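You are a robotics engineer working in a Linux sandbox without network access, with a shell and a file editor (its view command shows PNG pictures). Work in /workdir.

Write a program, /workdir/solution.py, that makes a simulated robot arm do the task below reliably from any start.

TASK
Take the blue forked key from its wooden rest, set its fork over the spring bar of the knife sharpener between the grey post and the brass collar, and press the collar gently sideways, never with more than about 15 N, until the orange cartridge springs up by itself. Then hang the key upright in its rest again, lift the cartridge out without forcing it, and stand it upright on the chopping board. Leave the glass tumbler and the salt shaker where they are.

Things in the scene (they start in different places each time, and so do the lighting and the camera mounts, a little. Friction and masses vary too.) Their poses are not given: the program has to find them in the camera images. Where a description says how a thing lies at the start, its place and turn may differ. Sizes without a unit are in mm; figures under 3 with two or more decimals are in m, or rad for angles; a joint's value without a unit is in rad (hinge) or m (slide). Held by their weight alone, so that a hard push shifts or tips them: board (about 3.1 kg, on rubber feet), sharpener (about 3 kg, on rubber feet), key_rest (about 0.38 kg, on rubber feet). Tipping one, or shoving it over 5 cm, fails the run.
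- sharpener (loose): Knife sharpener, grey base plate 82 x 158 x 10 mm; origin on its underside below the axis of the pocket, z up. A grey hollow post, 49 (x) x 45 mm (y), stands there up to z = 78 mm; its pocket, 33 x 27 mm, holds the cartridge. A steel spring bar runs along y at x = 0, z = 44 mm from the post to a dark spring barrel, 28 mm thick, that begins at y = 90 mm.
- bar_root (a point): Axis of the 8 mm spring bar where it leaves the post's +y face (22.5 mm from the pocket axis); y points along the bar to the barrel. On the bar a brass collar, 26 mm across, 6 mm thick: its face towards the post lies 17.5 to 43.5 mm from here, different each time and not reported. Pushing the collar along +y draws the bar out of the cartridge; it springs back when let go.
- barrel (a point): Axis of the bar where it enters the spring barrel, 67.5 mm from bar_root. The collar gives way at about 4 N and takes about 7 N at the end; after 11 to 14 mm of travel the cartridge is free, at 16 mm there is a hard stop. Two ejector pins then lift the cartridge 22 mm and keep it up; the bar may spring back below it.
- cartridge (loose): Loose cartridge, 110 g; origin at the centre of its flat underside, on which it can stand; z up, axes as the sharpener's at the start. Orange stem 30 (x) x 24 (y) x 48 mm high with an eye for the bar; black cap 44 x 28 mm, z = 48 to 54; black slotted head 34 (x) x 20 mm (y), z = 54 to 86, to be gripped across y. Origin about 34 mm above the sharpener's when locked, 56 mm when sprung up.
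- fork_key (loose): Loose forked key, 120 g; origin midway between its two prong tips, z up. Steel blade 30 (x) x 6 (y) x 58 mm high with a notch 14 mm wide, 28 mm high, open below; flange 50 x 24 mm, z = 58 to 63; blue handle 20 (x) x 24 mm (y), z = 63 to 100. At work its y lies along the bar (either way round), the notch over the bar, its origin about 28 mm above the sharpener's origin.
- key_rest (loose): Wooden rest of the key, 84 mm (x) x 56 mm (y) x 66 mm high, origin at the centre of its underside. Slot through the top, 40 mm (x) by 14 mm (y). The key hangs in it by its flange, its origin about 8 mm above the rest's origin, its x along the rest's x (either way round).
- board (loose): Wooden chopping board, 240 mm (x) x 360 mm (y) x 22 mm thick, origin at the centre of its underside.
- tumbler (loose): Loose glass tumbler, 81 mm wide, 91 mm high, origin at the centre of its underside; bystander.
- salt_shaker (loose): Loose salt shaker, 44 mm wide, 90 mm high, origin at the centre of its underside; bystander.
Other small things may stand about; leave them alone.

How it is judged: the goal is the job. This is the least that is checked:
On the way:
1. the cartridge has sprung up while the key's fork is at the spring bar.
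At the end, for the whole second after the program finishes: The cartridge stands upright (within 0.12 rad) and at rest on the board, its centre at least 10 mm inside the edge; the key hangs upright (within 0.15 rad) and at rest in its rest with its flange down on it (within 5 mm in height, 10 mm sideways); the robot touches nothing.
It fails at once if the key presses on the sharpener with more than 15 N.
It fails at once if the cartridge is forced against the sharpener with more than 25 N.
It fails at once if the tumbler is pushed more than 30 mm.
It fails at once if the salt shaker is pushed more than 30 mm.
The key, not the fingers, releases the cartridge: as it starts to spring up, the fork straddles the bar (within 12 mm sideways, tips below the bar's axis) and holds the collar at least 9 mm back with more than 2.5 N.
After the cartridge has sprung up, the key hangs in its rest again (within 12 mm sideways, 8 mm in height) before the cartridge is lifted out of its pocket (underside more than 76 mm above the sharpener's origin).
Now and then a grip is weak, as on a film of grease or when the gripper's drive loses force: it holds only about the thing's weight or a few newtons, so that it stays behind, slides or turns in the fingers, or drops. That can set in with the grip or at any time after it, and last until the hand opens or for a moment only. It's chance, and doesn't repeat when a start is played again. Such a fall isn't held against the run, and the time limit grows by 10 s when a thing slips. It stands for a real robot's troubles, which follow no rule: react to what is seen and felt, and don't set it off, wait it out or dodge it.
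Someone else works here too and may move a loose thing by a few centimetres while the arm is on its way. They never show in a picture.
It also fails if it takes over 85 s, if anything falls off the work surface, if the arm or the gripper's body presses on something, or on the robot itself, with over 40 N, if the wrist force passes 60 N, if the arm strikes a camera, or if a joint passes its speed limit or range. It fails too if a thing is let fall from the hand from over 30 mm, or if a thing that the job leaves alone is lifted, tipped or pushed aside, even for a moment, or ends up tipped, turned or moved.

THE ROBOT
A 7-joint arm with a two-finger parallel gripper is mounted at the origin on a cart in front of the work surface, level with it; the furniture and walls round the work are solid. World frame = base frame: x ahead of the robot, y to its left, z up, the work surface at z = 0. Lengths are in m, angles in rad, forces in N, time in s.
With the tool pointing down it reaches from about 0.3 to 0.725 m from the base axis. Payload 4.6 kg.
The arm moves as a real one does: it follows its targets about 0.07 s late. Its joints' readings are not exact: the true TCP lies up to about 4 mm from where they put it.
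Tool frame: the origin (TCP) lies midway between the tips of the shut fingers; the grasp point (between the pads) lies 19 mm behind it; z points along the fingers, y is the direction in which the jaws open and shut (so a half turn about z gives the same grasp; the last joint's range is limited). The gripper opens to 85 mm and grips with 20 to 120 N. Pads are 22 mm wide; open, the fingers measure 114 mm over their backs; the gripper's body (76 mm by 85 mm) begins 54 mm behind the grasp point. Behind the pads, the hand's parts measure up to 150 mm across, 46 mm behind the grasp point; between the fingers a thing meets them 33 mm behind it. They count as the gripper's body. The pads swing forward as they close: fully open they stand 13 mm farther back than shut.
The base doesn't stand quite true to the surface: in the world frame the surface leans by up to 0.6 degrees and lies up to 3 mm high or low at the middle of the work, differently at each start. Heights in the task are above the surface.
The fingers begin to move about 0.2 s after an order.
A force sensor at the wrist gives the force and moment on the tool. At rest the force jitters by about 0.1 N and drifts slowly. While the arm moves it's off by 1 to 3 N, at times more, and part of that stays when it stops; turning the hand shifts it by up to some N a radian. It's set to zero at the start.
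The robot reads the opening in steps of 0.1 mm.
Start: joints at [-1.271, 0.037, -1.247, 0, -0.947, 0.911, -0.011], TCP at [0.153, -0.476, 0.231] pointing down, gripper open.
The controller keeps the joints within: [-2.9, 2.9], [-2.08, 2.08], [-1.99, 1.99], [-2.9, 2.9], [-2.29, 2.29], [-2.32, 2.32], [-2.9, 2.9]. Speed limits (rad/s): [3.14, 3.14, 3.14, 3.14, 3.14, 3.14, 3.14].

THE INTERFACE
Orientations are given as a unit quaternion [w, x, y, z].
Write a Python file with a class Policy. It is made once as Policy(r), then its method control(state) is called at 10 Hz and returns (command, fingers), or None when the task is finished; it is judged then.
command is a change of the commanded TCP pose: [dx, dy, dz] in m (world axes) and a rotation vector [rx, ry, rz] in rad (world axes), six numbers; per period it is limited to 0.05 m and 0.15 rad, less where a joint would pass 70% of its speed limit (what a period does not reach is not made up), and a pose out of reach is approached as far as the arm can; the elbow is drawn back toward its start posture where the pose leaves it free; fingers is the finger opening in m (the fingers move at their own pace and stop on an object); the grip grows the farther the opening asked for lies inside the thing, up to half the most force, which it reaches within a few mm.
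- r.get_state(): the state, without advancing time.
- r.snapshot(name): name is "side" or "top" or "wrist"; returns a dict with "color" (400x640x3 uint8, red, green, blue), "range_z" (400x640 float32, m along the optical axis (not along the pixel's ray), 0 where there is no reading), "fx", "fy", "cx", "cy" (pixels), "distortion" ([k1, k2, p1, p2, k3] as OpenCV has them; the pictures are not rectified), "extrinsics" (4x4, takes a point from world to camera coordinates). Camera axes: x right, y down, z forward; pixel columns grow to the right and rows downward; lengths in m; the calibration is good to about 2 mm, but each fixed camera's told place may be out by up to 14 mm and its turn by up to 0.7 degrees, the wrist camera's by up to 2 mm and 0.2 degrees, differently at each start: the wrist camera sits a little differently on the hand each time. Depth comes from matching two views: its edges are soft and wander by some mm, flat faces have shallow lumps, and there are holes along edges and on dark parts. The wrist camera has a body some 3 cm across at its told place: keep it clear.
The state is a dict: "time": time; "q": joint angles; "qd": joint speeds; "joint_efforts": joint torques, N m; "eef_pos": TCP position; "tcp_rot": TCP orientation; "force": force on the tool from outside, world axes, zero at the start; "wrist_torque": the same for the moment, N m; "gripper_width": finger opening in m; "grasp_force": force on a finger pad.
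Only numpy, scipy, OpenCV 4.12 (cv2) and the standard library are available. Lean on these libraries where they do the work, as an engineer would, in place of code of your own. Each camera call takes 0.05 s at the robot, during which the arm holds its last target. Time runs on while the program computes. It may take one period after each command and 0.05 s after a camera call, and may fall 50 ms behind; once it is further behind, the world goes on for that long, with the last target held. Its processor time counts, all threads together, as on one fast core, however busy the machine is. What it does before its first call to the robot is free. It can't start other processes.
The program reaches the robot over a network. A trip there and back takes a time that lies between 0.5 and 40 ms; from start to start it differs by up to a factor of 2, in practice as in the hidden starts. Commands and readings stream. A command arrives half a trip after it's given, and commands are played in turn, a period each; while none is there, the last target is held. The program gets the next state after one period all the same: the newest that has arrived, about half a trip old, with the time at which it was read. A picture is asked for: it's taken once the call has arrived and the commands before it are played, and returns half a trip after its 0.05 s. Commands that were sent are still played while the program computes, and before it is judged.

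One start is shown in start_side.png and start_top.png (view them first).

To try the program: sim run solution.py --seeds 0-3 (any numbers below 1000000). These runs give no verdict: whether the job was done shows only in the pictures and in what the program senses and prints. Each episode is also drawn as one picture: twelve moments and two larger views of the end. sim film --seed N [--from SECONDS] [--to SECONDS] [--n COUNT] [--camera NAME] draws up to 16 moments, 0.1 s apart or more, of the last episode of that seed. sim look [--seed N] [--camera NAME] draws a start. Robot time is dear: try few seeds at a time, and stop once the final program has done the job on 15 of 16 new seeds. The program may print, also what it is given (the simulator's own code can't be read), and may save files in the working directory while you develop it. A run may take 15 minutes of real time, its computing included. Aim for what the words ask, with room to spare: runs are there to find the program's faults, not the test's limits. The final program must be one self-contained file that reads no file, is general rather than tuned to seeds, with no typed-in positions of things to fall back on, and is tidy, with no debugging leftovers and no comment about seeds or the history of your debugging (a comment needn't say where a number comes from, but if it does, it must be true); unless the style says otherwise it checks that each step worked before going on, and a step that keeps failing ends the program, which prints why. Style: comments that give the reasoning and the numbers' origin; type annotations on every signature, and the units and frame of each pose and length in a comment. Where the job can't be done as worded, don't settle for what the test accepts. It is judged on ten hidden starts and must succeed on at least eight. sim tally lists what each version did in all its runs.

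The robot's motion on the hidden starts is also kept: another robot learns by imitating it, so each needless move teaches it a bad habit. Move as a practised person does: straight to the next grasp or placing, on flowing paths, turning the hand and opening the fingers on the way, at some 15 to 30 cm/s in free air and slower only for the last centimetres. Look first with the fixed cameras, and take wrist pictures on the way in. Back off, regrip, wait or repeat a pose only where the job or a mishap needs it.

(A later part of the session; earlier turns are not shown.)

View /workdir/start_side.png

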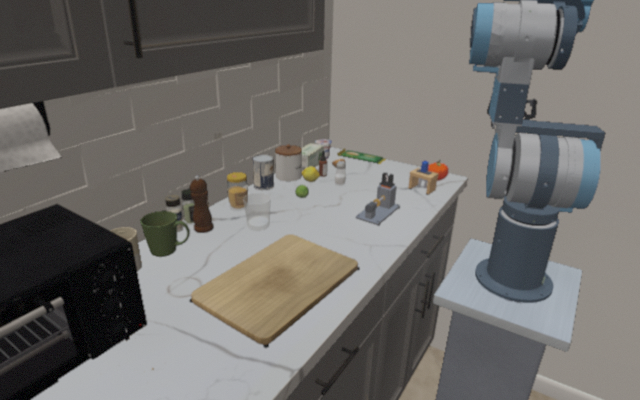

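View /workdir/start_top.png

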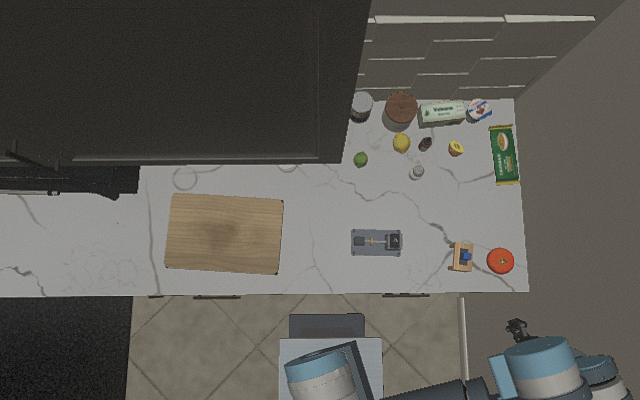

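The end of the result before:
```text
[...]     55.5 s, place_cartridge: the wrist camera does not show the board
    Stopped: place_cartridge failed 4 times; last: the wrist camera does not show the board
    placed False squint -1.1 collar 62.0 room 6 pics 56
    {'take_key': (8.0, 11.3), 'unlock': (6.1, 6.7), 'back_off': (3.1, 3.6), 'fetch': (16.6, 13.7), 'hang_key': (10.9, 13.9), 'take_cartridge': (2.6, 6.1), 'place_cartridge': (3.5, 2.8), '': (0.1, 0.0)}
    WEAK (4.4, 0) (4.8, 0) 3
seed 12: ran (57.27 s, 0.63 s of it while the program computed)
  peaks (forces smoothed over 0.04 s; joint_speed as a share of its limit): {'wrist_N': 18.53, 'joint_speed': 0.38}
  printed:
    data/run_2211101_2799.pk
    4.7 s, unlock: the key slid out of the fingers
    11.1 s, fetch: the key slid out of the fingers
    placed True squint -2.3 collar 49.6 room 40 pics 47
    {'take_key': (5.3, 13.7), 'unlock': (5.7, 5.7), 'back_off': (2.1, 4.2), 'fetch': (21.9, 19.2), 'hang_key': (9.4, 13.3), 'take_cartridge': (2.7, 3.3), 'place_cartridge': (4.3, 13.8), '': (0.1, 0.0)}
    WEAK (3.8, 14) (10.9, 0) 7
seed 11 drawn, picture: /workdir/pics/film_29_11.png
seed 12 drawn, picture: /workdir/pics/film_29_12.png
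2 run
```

```bash
cd /workdir && wc -l solution.py && sed -n 1,520p solution.py
```

```bash
cd /workdir && sed -n 520,1000p solution.py
```

```bash
cd /workdir && sed -n 1000,1600p solution.py
```

```text
1508 solution.py
"""Unlock a knife sharpener's cartridge with a forked key and stand it on the chopping board.

The top camera gives rough places. Wrist pictures, taken on the way in, refine
them by fitting box models to colour edges and depth. The held thing is fitted in
the same picture as its target, so the errors of camera mount and joint readings
cancel, and a slip in the fingers shows. A thing that falls is searched for,
picked up at a slant and stood upright again by turning the hand.

Lengths are in m, angles in rad and forces in N unless a comment says otherwise.
"""

from __future__ import annotations

import itertools
from collections import Counter
from dataclasses import dataclass
from typing import Any, Callable, Generator, Optional, Sequence

import cv2
import numpy as np
from scipy.optimize import least_squares
from scipy.spatial import cKDTree
from scipy.spatial.transform import Rotation

Array = np.ndarray
MM = 1e-3


class Mishap(Exception):
    """A step did not work; the message says why."""


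# ----------------------------------------------------------------------------
# Poses. A "pose" is a 4x4 matrix from a thing's own frame to the world (or to
# the tool, where that is said), with its translation in m.
# ----------------------------------------------------------------------------


def make_pose(position: Sequence[float], rotation: Array) -> Array:
    """Pose from a position (m) and a 3x3 rotation."""
    pose = np.eye(4)
    pose[:3, :3], pose[:3, 3] = rotation, position
    return pose


def turn(axis: str, angle: float) -> Array:
    """3x3 rotation by `angle` (rad) about a coordinate axis."""
    return Rotation.from_euler(axis, angle).as_matrix()


def shift(x: float, y: float, z: float) -> Array:
    """Pose that only moves by (x, y, z), m."""
    return make_pose((x, y, z), np.eye(3))


def apply(pose: Array, points: Array) -> Array:
    """Take points (..., 3), m, from the pose's own frame to its parent frame."""
    return points @ pose[:3, :3].T + pose[:3, 3]


def yaw_of(pose: Array) -> float:
    """Heading of the pose's x axis about the parent's z axis, rad."""
    return float(np.arctan2(pose[1, 0], pose[0, 0]))


def lean_of(pose: Array) -> float:
    """Angle between the pose's z axis and the parent's, rad."""
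    return float(np.arccos(np.clip(pose[2, 2], -1.0, 1.0)))


def wrap(angle: float, period: float) -> float:
    """The equivalent of `angle` nearest to zero, rad."""
    return (angle + period / 2) % period - period / 2


# ----------------------------------------------------------------------------
# Pictures and model fitting
# ----------------------------------------------------------------------------


class View:
    """One colour and depth picture with its camera's geometry."""

    def __init__(self, shot: dict[str, Any], pose: Optional[Array] = None) -> None:
        """`pose` is the camera in the world, if it is known better than told."""
        self.color = shot["color"]
        self.depth = shot["range_z"]  # m along the optical axis, 0 = no reading
        self.matrix = np.array([[shot["fx"], 0, shot["cx"]], [0, shot["fy"], shot["cy"]], [0, 0, 1.0]])
        self.distortion = np.asarray(shot["distortion"], float)
        self.pose = np.linalg.inv(shot["extrinsics"]) if pose is None else pose
        self.from_world = np.linalg.inv(self.pose)
        self.eye = self.pose[:3, 3]

    def project(self, points: Array) -> tuple[Array, Array]:
        """Pixels (n, 2) and depths (m) of world points (m)."""
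        local = apply(self.from_world, points)
        depth = np.maximum(local[:, 2], 10 * MM)
        x, y = np.clip(local[:, :2] / depth[:, None], -1.3, 1.3).T  # beyond, the lens model folds back
        k1, k2, p1, p2, k3 = self.distortion
        r2 = x * x + y * y
        radial = 1 + r2 * (k1 + r2 * (k2 + r2 * k3))
        bent = np.c_[x * radial + 2 * p1 * x * y + p2 * (r2 + 2 * x * x),
                     y * radial + 2 * p2 * x * y + p1 * (r2 + 2 * y * y)]
        return bent * self.matrix.diagonal()[:2] + self.matrix[:2, 2], depth

    def rays(self, pixels: Array) -> Array:
        """World directions through pixels (n, 2), scaled to a depth of 1."""
        flat = cv2.undistortPoints(pixels.reshape(-1, 1, 2).astype(np.float32), self.matrix, self.distortion)
        return flat.reshape(-1, 2) @ self.pose[:3, :2].T + self.pose[:3, 2]

    def on_level(self, mask: Array, z: float) -> Array:
        """World xy (m) where the rays of the masked pixels meet the level z (m)."""
        rays = self.rays(np.argwhere(mask)[:, ::-1])
        return (self.eye + rays * ((z - self.eye[2]) / rays[:, 2:]))[:, :2]

    def cloud(self, stride: int) -> Array:
        """World points (rows, columns, 3), m, of every stride-th pixel; NaN without a reading."""
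        depth = self.depth[::stride, ::stride]
        pixels = np.indices(depth.shape)[::-1].reshape(2, -1).T * stride
        rays = self.rays(pixels).reshape(*depth.shape, 3)
        return self.eye + rays * np.where(depth > 0, depth, np.nan)[..., None]

    def depth_at(self, pixels: Array) -> Array:
        """Depth (m) at pixels (..., 2); 0 without a reading or outside the picture."""
        grid = pixels.reshape(len(pixels), -1, 2).astype(np.float32)
        return cv2.remap(self.depth, grid, None, cv2.INTER_NEAREST).reshape(pixels.shape[:-1])


class Model:
    """A thing as a union of boxes, sampled along its edges and over its faces."""

    def __init__(self, boxes: Sequence[Sequence[float]], screens: Sequence[Sequence[float]] = (),
                 spacing: float = 3 * MM) -> None:
        """Boxes are (x0, x1, y0, y1, z0, z1) in mm in the thing's frame.

        Screens are boxes round parts that are not fitted but hide what is behind them.
        """
        self.solids = np.array([*boxes, *screens], float).reshape(-1, 3, 2) * MM
        self.boxes = self.solids[:len(boxes)]
        edges, faces, unit = [], [], np.eye(3)
        for box, a in itertools.product(self.boxes, range(3)):
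            b, c = (a + 1) % 3, (a + 2) % 3
            for i, j in itertools.product((0, 1), repeat=2):
                for s in self._ticks(box[a], spacing, 2 * MM):  # corners are rounded
                    point = unit[a] * s + unit[b] * box[b, i] + unit[c] * box[c, j]
                    edges.append([point, unit[a], unit[b] * (2 * i - 1), unit[c] * (2 * j - 1)])
            # Depth is soft near edges, so face samples keep away from them.
            for i, s, t in itertools.product((0, 1), self._ticks(box[b], 1.5 * spacing, 3.5 * MM),
                                             self._ticks(box[c], 1.5 * spacing, 3.5 * MM)):
                faces.append([unit[a] * box[a, i] + unit[b] * s + unit[c] * t, unit[a] * (2 * i - 1)])
        self.edges = np.array(edges)  # point, direction, the normals of its two faces
        self.faces = np.array(faces)  # point, normal
        self.spacing = spacing
        self.corners = np.array([c for box in self.boxes for c in itertools.product(*box)])
        # The relief: heights over the footprint and to both sides of each box's edges,
        # leaving out screened places.
        xs, ys = (np.unique(np.r_[np.linspace(spans.min(), spans.max(), 10)[1:-1],
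                                  (spans[..., None] + np.array([-2, -0.6, 0.6, 2]) * spacing).ravel()])
                  for spans in (self.boxes[:, 0], self.boxes[:, 1]))
        grid = np.array(list(itertools.product(xs, ys)))
        under = ((grid[:, None] > self.solids[:, :2, 0]) & (grid[:, None] < self.solids[:, :2, 1])).all(2)
        self.relief = np.c_[grid, (under * self.solids[:, 2, 1]).max(1)][~under[:, len(boxes):].any(1)]

    @staticmethod
    def _ticks(span: Array, spacing: float, margin: float) -> Array:
        """Evenly spread places (m) in a span, `margin` inside its ends."""
        room = span[1] - span[0] - 2 * margin
        return np.linspace(span[0] + margin, span[1] - margin, int(room / spacing) + 2) if room > 0 else np.empty(0)

    def hides(self, points: Array, eye: Array) -> Array:
        """Which points the thing hides from the eye (both in its frame, m)."""
        ray = (eye - points)[:, None, :, None]
        inner = self.solids + np.array([0.1, -0.1]) * MM  # a box must not hide its own surface
        cuts = (inner - points[:, None, :, None]) / np.where(ray == 0, 1e-9, ray)
        enter = np.minimum(cuts[..., 0], cuts[..., 1]).max(2)
        leave = np.maximum(cuts[..., 0], cuts[..., 1]).min(2)
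        return ((leave > enter) & (leave > 0)).any(1)

    def distance(self, points: Array) -> Array:
        """Distance (m) from points (..., 3; the thing's frame, m) to it; 0 inside."""
        points = points[..., None, :]
        return np.linalg.norm(points - np.clip(points, self.solids[..., 0], self.solids[..., 1]), axis=-1).min(-1)

    def visible(self, eye: Array) -> tuple[Array, Array]:
        """Outline samples and face samples seen from the eye (thing's frame, m)."""
        sight = eye - self.edges[:, 0]
        outline = self.edges[(sight * self.edges[:, 2]).sum(1) * (sight * self.edges[:, 3]).sum(1) < 0]
        sight = eye - self.faces[:, 0]
        facing = self.faces[(sight * self.faces[:, 1]).sum(1) > 0.25 * np.linalg.norm(sight, axis=1)]
        return outline[~self.hides(outline[:, 0], eye)], facing[~self.hides(facing[:, 0], eye)]


@dataclass
class Fit:
    """A fitted pose (world) with the shares of outline and face samples that agree with it."""
    pose: Array
    outline: float
    faces: float

    @property
    def score(self) -> float:
        return min(self.outline, self.faces)


def edge_offsets(view: View, pixels: Array, normals: Array, reach: int) -> tuple[Array, Array]:
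    """Signed distance (px) along each normal to the best colour edge in reach, and its contrast."""
    steps = np.arange(-reach - 2, reach + 3)
    grid = (pixels[:, None] + steps[:, None] * normals[:, None]).astype(np.float32)
    # The square root evens out contrast between bright and dark parts.
    profile = np.sqrt(cv2.remap(view.color, grid, None, cv2.INTER_LINEAR, borderMode=cv2.BORDER_REPLICATE)
                      .astype(np.float32))
    slope = np.linalg.norm(profile[:, 2:] - profile[:, :-2], axis=2)
    before, here, after = slope[:, :-2], slope[:, 1:-1], slope[:, 2:]
    merit = np.sqrt(here) * np.exp(-(steps[2:-2] / reach) ** 2) * (here >= before) * (here >= after)
    best = np.arange(len(pixels)), merit.argmax(1)
    bend = np.minimum(before[best] - 2 * here[best] + after[best], -1e-3)
    fraction = np.clip(0.5 * (before[best] - after[best]) / bend, -0.5, 0.5)  # vertex of the parabola
    return steps[2:-2][best[1]] + fraction, here[best] * (merit[best] > 0)


STANDING = np.array([1, 1, 1, 0, 0, 1.0])  # free: place and turn about the thing's own z
LOOSE = np.ones(6)
GOOD_SCORE = 0.6  # right fits score about 0.75 to 1, wrong ones under 0.5


def fit_model(view: View, model: Model, guess: Array, free: Array,
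              reaches: Sequence[int] = (10, 7, 5, 3, 3, 2)) -> Fit:
    """Refine a world pose by robust Gauss-Newton steps on colour edges and depth.

    The outline fixes the place across the line of sight, where depth edges
    wander; depth on the faces fixes it along the line of sight. `free` marks the
    shifts and turns (thing's frame) that may change; `reaches` are search widths, px.
    """
    pose, shares = guess.copy(), (0.0, 0.0)
    edges, faces = model.visible(apply(np.linalg.inv(pose), view.eye))
    if len(edges) < 8 or len(faces) < 4:
        return Fit(pose, *shares)
    focal = view.matrix[0, 0]
    patch = np.array(list(itertools.product((-3, 0, 3), repeat=2)))  # px
    for reach in reaches:
        eye = apply(np.linalg.inv(pose), view.eye)
        # Each outline sample may only move across the plane through the eye and its edge.
        across = np.cross(edges[:, 1], edges[:, 0] - eye)
        across /= np.linalg.norm(across, axis=1, keepdims=True)
        pixels, depth = view.project(apply(pose, edges[:, 0]))
        along = view.project(apply(pose, edges[:, 0] + MM * edges[:, 1]))[0] - pixels
        normals = along[:, ::-1] * (1, -1) / np.maximum(np.linalg.norm(along, axis=1, keepdims=True), 1e-6)
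        moved = view.project(apply(pose, edges[:, 0] + MM * across))[0] - pixels
        scale = (moved * normals).sum(1) / MM  # px per m
        offset, contrast = edge_offsets(view, pixels, normals, reach)
        near = view.depth_at(pixels[:, None] + patch)
        clear = (near > 0).any(1) & ~((near > 0) & (near < depth[:, None] - 20 * MM)).any(1) & (abs(scale) > 1)
        edge_error = offset / np.where(clear, scale, 1.0)
        edge_weight = clear * np.clip(contrast - 0.3, 0, 1) / (1 + (offset / (0.35 * reach)) ** 2) ** 2
        slack = reach * float(np.median(depth)) / focal  # the search width, m

        pixels, depth = view.project(apply(pose, faces[:, 0]))
        seen = view.depth_at(pixels)
        face_error = ((faces[:, 0] - eye) * faces[:, 1]).sum(1) * (seen / depth - 1)
        open_face = (seen > 0) & (seen > depth - 20 * MM)
        face_weight = 0.3 * open_face / (1 + (face_error / slack) ** 2) ** 2

        points, pushes = np.r_[edges[:, 0], faces[:, 0]], np.r_[across, faces[:, 1]]
        jacobian = np.c_[pushes, np.cross(points, pushes)] * free
        weighted = jacobian.T * np.r_[edge_weight, face_weight]
        damping = np.diag([0.3] * 3 + [0.3 * 0.03 ** 2] * 3)  # holds what the picture leaves open
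        step = np.linalg.solve(weighted @ jacobian + damping, weighted @ np.r_[edge_error, face_error])
        pose = pose @ make_pose(step[:3], Rotation.from_rotvec(step[3:]).as_matrix())
        snug = max(1.2 * MM, 1.5 * slack / reach)  # real edges are rounded, and pixels are coarse
        # At least a third of the samples must be in sight for a full mark.
        shares = (np.sum(clear & (contrast > 0.5) & (abs(edge_error) < snug)) / max(clear.sum(), len(edges) / 3),
                  np.sum(open_face & (abs(face_error) < 3 * MM)) / max(open_face.sum(), len(faces) / 3))
    return Fit(pose, *map(float, shares))


def search_model(view: View, model: Model, guess: Array, radius: float) -> Array:
    """Coarse world pose of a standing thing within `radius` (m) and 0.3 rad of a guess.

    Slides the model's relief, with a rim of bare surface, over a height map.
    """
    relief = model.relief
    cell = model.spacing
    span = int(radius / cell)
    half = span + int(np.linalg.norm(relief[:, :2], axis=1).max() / cell) + 2
    points = view.cloud(3).reshape(-1, 3) - guess[:3, 3]
    points = points[(abs(points[:, :2]).max(1) < half * cell) & (points[:, 2] > -30 * MM)]
    if len(points) < 50:
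        return guess
    low = points[abs(points[:, 2]) < 8 * MM, 2]
    floor = float(np.median(low)) if len(low) > 200 else 0.0
    points = points[points[:, 2] - floor < relief[:, 2].max() + 8 * MM]  # drops the hand
    heights = np.full((2 * half + 1,) * 2, np.nan, np.float32)
    np.fmax.at(heights, tuple((np.rint(points[:, :2] / cell).astype(int) + half).T), points[:, 2] - floor)
    windows = np.lib.stride_tricks.sliding_window_view(heights, (2 * span + 1,) * 2)
    offsets = np.arange(-span, span + 1) * cell
    pull = 0.02 * np.hypot(*np.meshgrid(offsets, offsets)) / radius  # ties go to the guess
    best_cost, best = np.inf, guess
    for yaw in yaw_of(guess) + np.arange(-3, 4) * 0.1:
        corner = np.rint(relief[:, :2] @ turn("z", yaw)[:2, :2].T / cell).astype(int) + half - span
        misfit = np.minimum(abs(windows[corner[:, 0], corner[:, 1]] - relief[:, 2, None, None].astype(np.float32))
                            / (10 * MM), 1)
        cost = np.where(np.isnan(misfit), 0.5, misfit).mean(0) + pull  # an unseen cell is half a miss
        i, j = np.unravel_index(cost.argmin(), cost.shape)
        if cost[i, j] < best_cost:
            best_cost = cost[i, j]
            best = make_pose(guess[:3, 3] + (offsets[i], offsets[j], floor), turn("z", yaw))
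    return best


def locate(view: View, model: Model, guess: Array) -> Optional[Array]:
    """World pose of a standing thing: followed from a guess, or searched for if it is not there."""
    fit = fit_model(view, model, guess, STANDING)
    if fit.score < 0.85:
        # 90 mm covers the top camera's error (some 30 mm) and a move by someone else.
        start = fit_model(view, model, search_model(view, model, guess, 90 * MM), STANDING, (14, 10)).pose
        fit = max(fit, fit_model(view, model, start, STANDING), key=lambda f: f.score)
    return fit.pose if fit.score > GOOD_SCORE else None


# Heading, lean and roll; 80 and 112 degrees are the leans of a key that rocks on its flange.
ATTITUDES = Rotation.from_euler("ZXZ", [
    angles for angles in itertools.product(range(0, 360, 15), (0, 15, 30, 45, 60, 70, 80, 90, 100, 112), (0, 45, 90, 135))
    if angles[1] > 0 or (angles[0] < 180 and angles[2] == 0)], degrees=True).as_matrix()


def locate_fallen(view: View, model: Model, marked: Array, mark: Array, floor: float,
                  others: Sequence[tuple[Model, Array]]) -> list[Fit]:
    """Trial fits of a thing that may lie any way on the level `floor` (m, world) or on other things.

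    `marked` masks the colour of its part whose centre is `mark` (m, thing's frame). About each such
    spot the model is tried in many attitudes, and those that explain the depth best are refined.
    """
    cloud = view.cloud(2)
    free = (cloud[..., 2] > floor + 6 * MM) & (cloud[..., 2] < floor + 0.15)
    for other, pose in others:
        free[free] = other.distance(apply(np.linalg.inv(pose), cloud[free])) > 3 * MM
    hull = (0.6 * model.corners + 0.4 * np.repeat(model.boxes.mean(2), 8, axis=0) - mark) @ ATTITUDES.transpose(0, 2, 1)
    starts = []
    for blob in blobs(cv2.morphologyEx((marked[::2, ::2] & free).astype(np.uint8), cv2.MORPH_CLOSE, np.ones((3, 3))), 30):
        centre = np.nanmedian(cloud[blob], axis=0)
        centre += 11 * MM * (centre - view.eye) / np.linalg.norm(centre - view.eye)  # from its face to its middle
        near = cloud[free & (np.linalg.norm(cloud - centre, axis=2) < 90 * MM)] - centre
        near = near[::len(near) // 100 + 1]
        explained = (model.distance(near @ ATTITUDES + mark) < 3 * MM).mean(1)
        # Wherever the camera sees past a point within the model, the attitude is wrong.
        pixels, depth = view.project((centre + hull).reshape(-1, 3))
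        seen_past = view.depth_at(pixels.reshape(len(hull), -1, 2)) > depth.reshape(len(hull), -1) + 6 * MM
        merit = explained - (seen_past | (centre[2] + hull[..., 2] < floor)).mean(1)
        starts += [(merit[i], make_pose(centre - ATTITUDES[i] @ mark, ATTITUDES[i])) for i in np.argsort(-merit)[:14]]
    fits = []
    for _, pose in sorted(starts, key=lambda start: -start[0])[:20]:
        mm = view.matrix[0, 0] * MM / np.linalg.norm(pose[:3, 3] - view.eye)  # px per mm
        pose = fit_model(view, model, pose, LOOSE, [int(reach * mm) for reach in (10, 8, 6, 6)]).pose
        fits.append(fit_model(view, model, pose, LOOSE, (7, 5, 5, 3)))
    return [fit_model(view, model, fit.pose, LOOSE) for fit in sorted(fits, key=lambda f: -f.outline - f.faces)[:5]]


# ----------------------------------------------------------------------------
# The things. Sizes are the task's, in each thing's own frame, unless marked
# "measured" (from wrist pictures).
# ----------------------------------------------------------------------------

KEY = Model([(-15, -7, -3, 3, 0, 28), (7, 15, -3, 3, 0, 28), (-15, 15, -3, 3, 28, 58),
             (-25, 25, -12, 12, 58, 63), (-10, 10, -12, 12, 63, 100)])
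HUNG_KEY = Model([(-25, 25, -12, 12, 58, 63), (-10, 10, -12, 12, 63, 100)])
# The slot in the head is about 13 mm wide (measured).
CARTRIDGE = Model([(-15, 15, -12, 12, 0, 48), (-22, 22, -14, 14, 48, 54),
                   (-17, -6.5, -10, 10, 54, 86), (6.5, 17, -10, 10, 54, 86)])
CARTRIDGE_TOP = Model([(-22, 22, -14, 14, 48, 54), (-17, -6.5, -10, 10, 54, 86), (6.5, 17, -10, 10, 54, 86)])
# The rest's top is about 8 mm thick (measured); the screen is the key or the slot.
REST = Model([(-42, 42, -28, 28, 58, 66)], [(-25, 25, -12, 12, 66, 71), (-10, 10, -12, 12, 71, 108)])
# The plate begins 30 mm behind the pocket axis (measured). Screens: cartridge; bar, collar and barrel.
SHARPENER = Model([(-41, 41, -30, 128, 0, 10), (-24.5, 24.5, -22.5, 22.5, 10, 78)],
                  [(-22, 22, -14, 14, 78, 142), (-14, 14, 22.5, 126, 10, 58)], 4 * MM)
BOARD = Model([(-120, 120, -180, 180, 0, 22)], spacing=40 * MM)
# Obstacles only. The last is the counter that the cabinet hides from the top camera, taken as filled.
REST_BODY = Model([(-42, 42, -28, 28, 0, 66)], spacing=20 * MM)
SHARPENER_BODY = Model([(-41, 41, -30, 128, 0, 10), (-24.5, 24.5, -22.5, 22.5, 10, 78), (-13, 13, 22.5, 90, 31, 57),
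                        (-14, 14, 90, 126, 10, 58)], spacing=20 * MM)
HIDDEN = Model([(0, 300, 0, 600, 0, 200)], spacing=0.1)

BAR_HEIGHT = 44 * MM  # sharpener frame
COLLAR_RADIUS, COLLAR_THICKNESS = 13 * MM, 6 * MM
COLLAR_RANGE = (40 * MM, 66 * MM)  # y of its face towards the post, sharpener frame
FORK_HEIGHT = 28 * MM  # key origin at work, sharpener frame
BLADE_HALF = 3 * MM
HANG_HEIGHT = 8 * MM  # key origin, rest frame
LOCKED_HEIGHT, SPRUNG_HEIGHT = 34 * MM, 56 * MM  # cartridge origin, sharpener frame
POST_HEIGHT, REST_HEIGHT, BOARD_HEIGHT = 78 * MM, 66 * MM, 22 * MM
KEY_HEIGHT, CARTRIDGE_HEIGHT = 100 * MM, 86 * MM

DOWN = turn("x", np.pi)  # tool pointing down, with its x (the camera's side) along +x
# Tool poses in the thing's frame. The fingertips stop 5 mm short of the flange or cap.
# The key is gripped across x, since a finger along the bar would hit the cartridge, and with
# the camera on the post's side, from where it sees both collar and cartridge.
KEY_GRASP = make_pose((0, 0, 68 * MM), turn("z", -np.pi / 2) @ DOWN)
CARTRIDGE_GRASP = make_pose((0, 0, 59 * MM), DOWN)


Colour = Callable[[Array, Array, Array], Array]  # a mask from red, green and blue (0 to 255)


@dataclass(frozen=True, eq=False)
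class Thing:
    """A thing that gets carried. Lengths in m, in its own frame."""
    name: str
    model: Model
    shoulder: float  # z at which the part to be gripped begins
    widths: tuple[float, float]  # of that part across x and across y
    low_widths: tuple[float, float]  # likewise of the part below, by which it may be moved when lying
    marks: tuple[tuple[float, Colour], ...]  # z of the middle of each coloured part, and its colour


THE_KEY = Thing("key", KEY, 63 * MM, (20 * MM, 24 * MM), (30 * MM, 6 * MM),
                ((82 * MM, lambda red, green, blue: (blue > 1.6 * red) & (blue > 1.2 * green) & (blue > 40)),))
THE_CARTRIDGE = Thing("cartridge", CARTRIDGE, 54 * MM, (34 * MM, 20 * MM), (30 * MM, 24 * MM),
                      ((24 * MM, lambda red, green, blue: (red > 1.55 * green) & (red > 2.2 * blue) & (red > 45)),
                       (66 * MM, lambda red, green, blue: red + green + blue < 170)))


def grip_width(thing: Thing, grasp: Array) -> float:
    """Finger opening (m) on a thing for a tool pose in the thing's frame."""
    return (thing.widths if grasp[2, 3] > thing.shoulder else thing.low_widths)[int(abs(grasp[1, 1]) > 0.5)]


def slanted_grasps(thing: Thing) -> list[Array]:
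    """Tool poses (thing's frame) across either width, slanted about the jaws' axis by up to 110 degrees."""
    grasps = []
    for quarter, slant, depth in itertools.product(range(4), np.radians(range(-110, 111, 10)), (6 * MM, 0, -4 * MM)):
        rotation = turn("z", quarter * np.pi / 2) @ DOWN @ turn("y", slant)
        # The corner of the 22 mm pad stays 5 mm off the shoulder; `depth` takes the tips past the axis.
        z = thing.shoulder + 5 * MM + 11 * MM * abs(np.sin(slant))
        parts = [(z, thing.widths)] if depth == 0 or abs(slant) > 0.5 else []
        parts += [(14 * MM, thing.low_widths), (32 * MM, thing.low_widths)] if abs(slant) > 1.2 else []
        grasps += [make_pose((*(depth * rotation[:2, 2]), height), rotation) for height, widths in parts
                   if widths[quarter % 2] / 2 + depth > 7 * MM]  # enough of the pad lies on the part
    return grasps


def footprint(points: Array) -> tuple[Array, Array, float]:
    """Centre (m), long and short side (m) and heading of the long side (rad) of world xy points."""
    centre, size, angle = cv2.minAreaRect((points / MM).astype(np.float32))
    heading = np.radians(angle) + (np.pi / 2 if size[0] < size[1] else 0.0)
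    return np.array(centre) * MM, np.sort(size)[::-1] * MM, float(heading)


def blobs(mask: Array, least: int) -> list[Array]:
    """Masks of the connected regions of at least `least` pixels."""
    count, labels, stats, _ = cv2.connectedComponentsWithStats(mask.astype(np.uint8))
    return [labels == i for i in range(1, count) if stats[i, cv2.CC_STAT_AREA] >= least]


def rectangle_like(view: View, mask: Array, z: float, size: tuple[float, float],
                   name: str) -> tuple[Array, Array, float]:
    """The region whose outline on the level z (m) is nearest to size (m): mask, centre, heading."""
    found = [(blob, *footprint(view.on_level(blob, z))) for blob in blobs(mask, 150)]
    found = [f for f in found if np.all(abs(f[2] / size - 1) < 0.35)]
    if not found:
        raise Mishap(f"the top camera does not show the {name}")
    blob, centre, _, heading = min(found, key=lambda f: abs(f[2] - size).sum())
    return blob, centre, heading


def survey(view: View) -> tuple[Array, Array, Array]:
    """Rough world poses of rest, sharpener and board from the top camera."""
    points = view.cloud(1)
    x, y, z = points.transpose(2, 0, 1)
    zone = cv2.morphologyEx(((x > 0.25) & (np.hypot(x, y) < 0.9) & (z > -0.04) & (z < 0.16)).astype(np.uint8),
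                            cv2.MORPH_CLOSE, np.ones((5, 5))) > 0  # in reach, on the work surface
    # Colours are taken relative to the white counter, which cancels the light's tint.
    color = view.color / np.median(view.color[zone & (abs(z) < 20 * MM)], axis=0).astype(np.float32)
    red, green, blue = color.transpose(2, 0, 1)

    def tidy(mask: Array, least: int) -> Array:
        """Fill pinholes, then drop whatever is thinner than `least` px, such as the counter's veins."""
        filled = cv2.morphologyEx((mask & zone).astype(np.uint8), cv2.MORPH_CLOSE, np.ones((3, 3)))
        return cv2.morphologyEx(filled, cv2.MORPH_OPEN, np.ones((least, least)))

    wood = (red > 1.25 * blue) & (green > 0.65 * red) & (red > 0.55)
    _, centre, heading = rectangle_like(view, tidy(wood, 5), BOARD_HEIGHT, (0.36, 0.24), "board")
    board = make_pose((*centre, 0), turn("z", wrap(heading - np.pi / 2, np.pi)))

    blob, centre, heading = rectangle_like(view, tidy(color.mean(2) < 0.84, 7), 10 * MM, (0.158, 0.082), "sharpener")
    along = np.array([np.cos(heading), np.sin(heading)])
    ahead = (view.on_level(blob, 10 * MM) - centre) @ along > 0
    if np.nanmean(z[blob][ahead]) > np.nanmean(z[blob][~ahead]):  # +y leads away from the tall post
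        along, heading = -along, heading + np.pi
    sharpener = make_pose((*(centre - 49 * MM * along), 0), turn("z", heading - np.pi / 2))

    # The key is the blue spot with the most raised wood round it.
    raised = wood & zone & (z > 35 * MM)
    tops = []
    for blob in blobs(zone & (blue > 1.4 * red) & (z > 50 * MM), 10):
        spot = view.on_level(blob, HANG_HEIGHT + 0.9 * KEY_HEIGHT).mean(0)
        tops.append((spot, raised & (np.hypot(x - spot[0], y - spot[1]) < 60 * MM)))
    spot, top = max(tops, key=lambda t: t[1].sum(), default=(None, raised & False))
    if top.sum() < 60:
        raise Mishap("the top camera does not show the key in its rest")
    heading = footprint(view.on_level(top, REST_HEIGHT))[2]
    # The rest is the same either way round; the way nearer the sharpener's needs the least turning.
    heading = yaw_of(sharpener) + wrap(heading - yaw_of(sharpener), np.pi)
    return make_pose((*spot, 0), turn("z", heading)), sharpener, board


def counter_level(view: View, guess: float) -> float:
    """World z (m) of the counter in a wrist picture, from a guess good to some mm."""
    z = view.cloud(8)[..., 2]
    z = z[abs(z - guess) < 10 * MM]
    return float(np.median(z)) if len(z) > 50 else guess


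def find_board(view: View, guess: Array) -> Optional[Array]:
    """World pose of the board, of which a wrist picture may show only a corner.

    Pixels at the level of its top must fall inside its rectangle, and those that see past it outside.
    """
    points = view.cloud(5).reshape(-1, 3)
    level = guess[2, 3] + BOARD_HEIGHT
    points = points[points[:, 2] < level + 10 * MM]
    height = points[:, 2] - level
```

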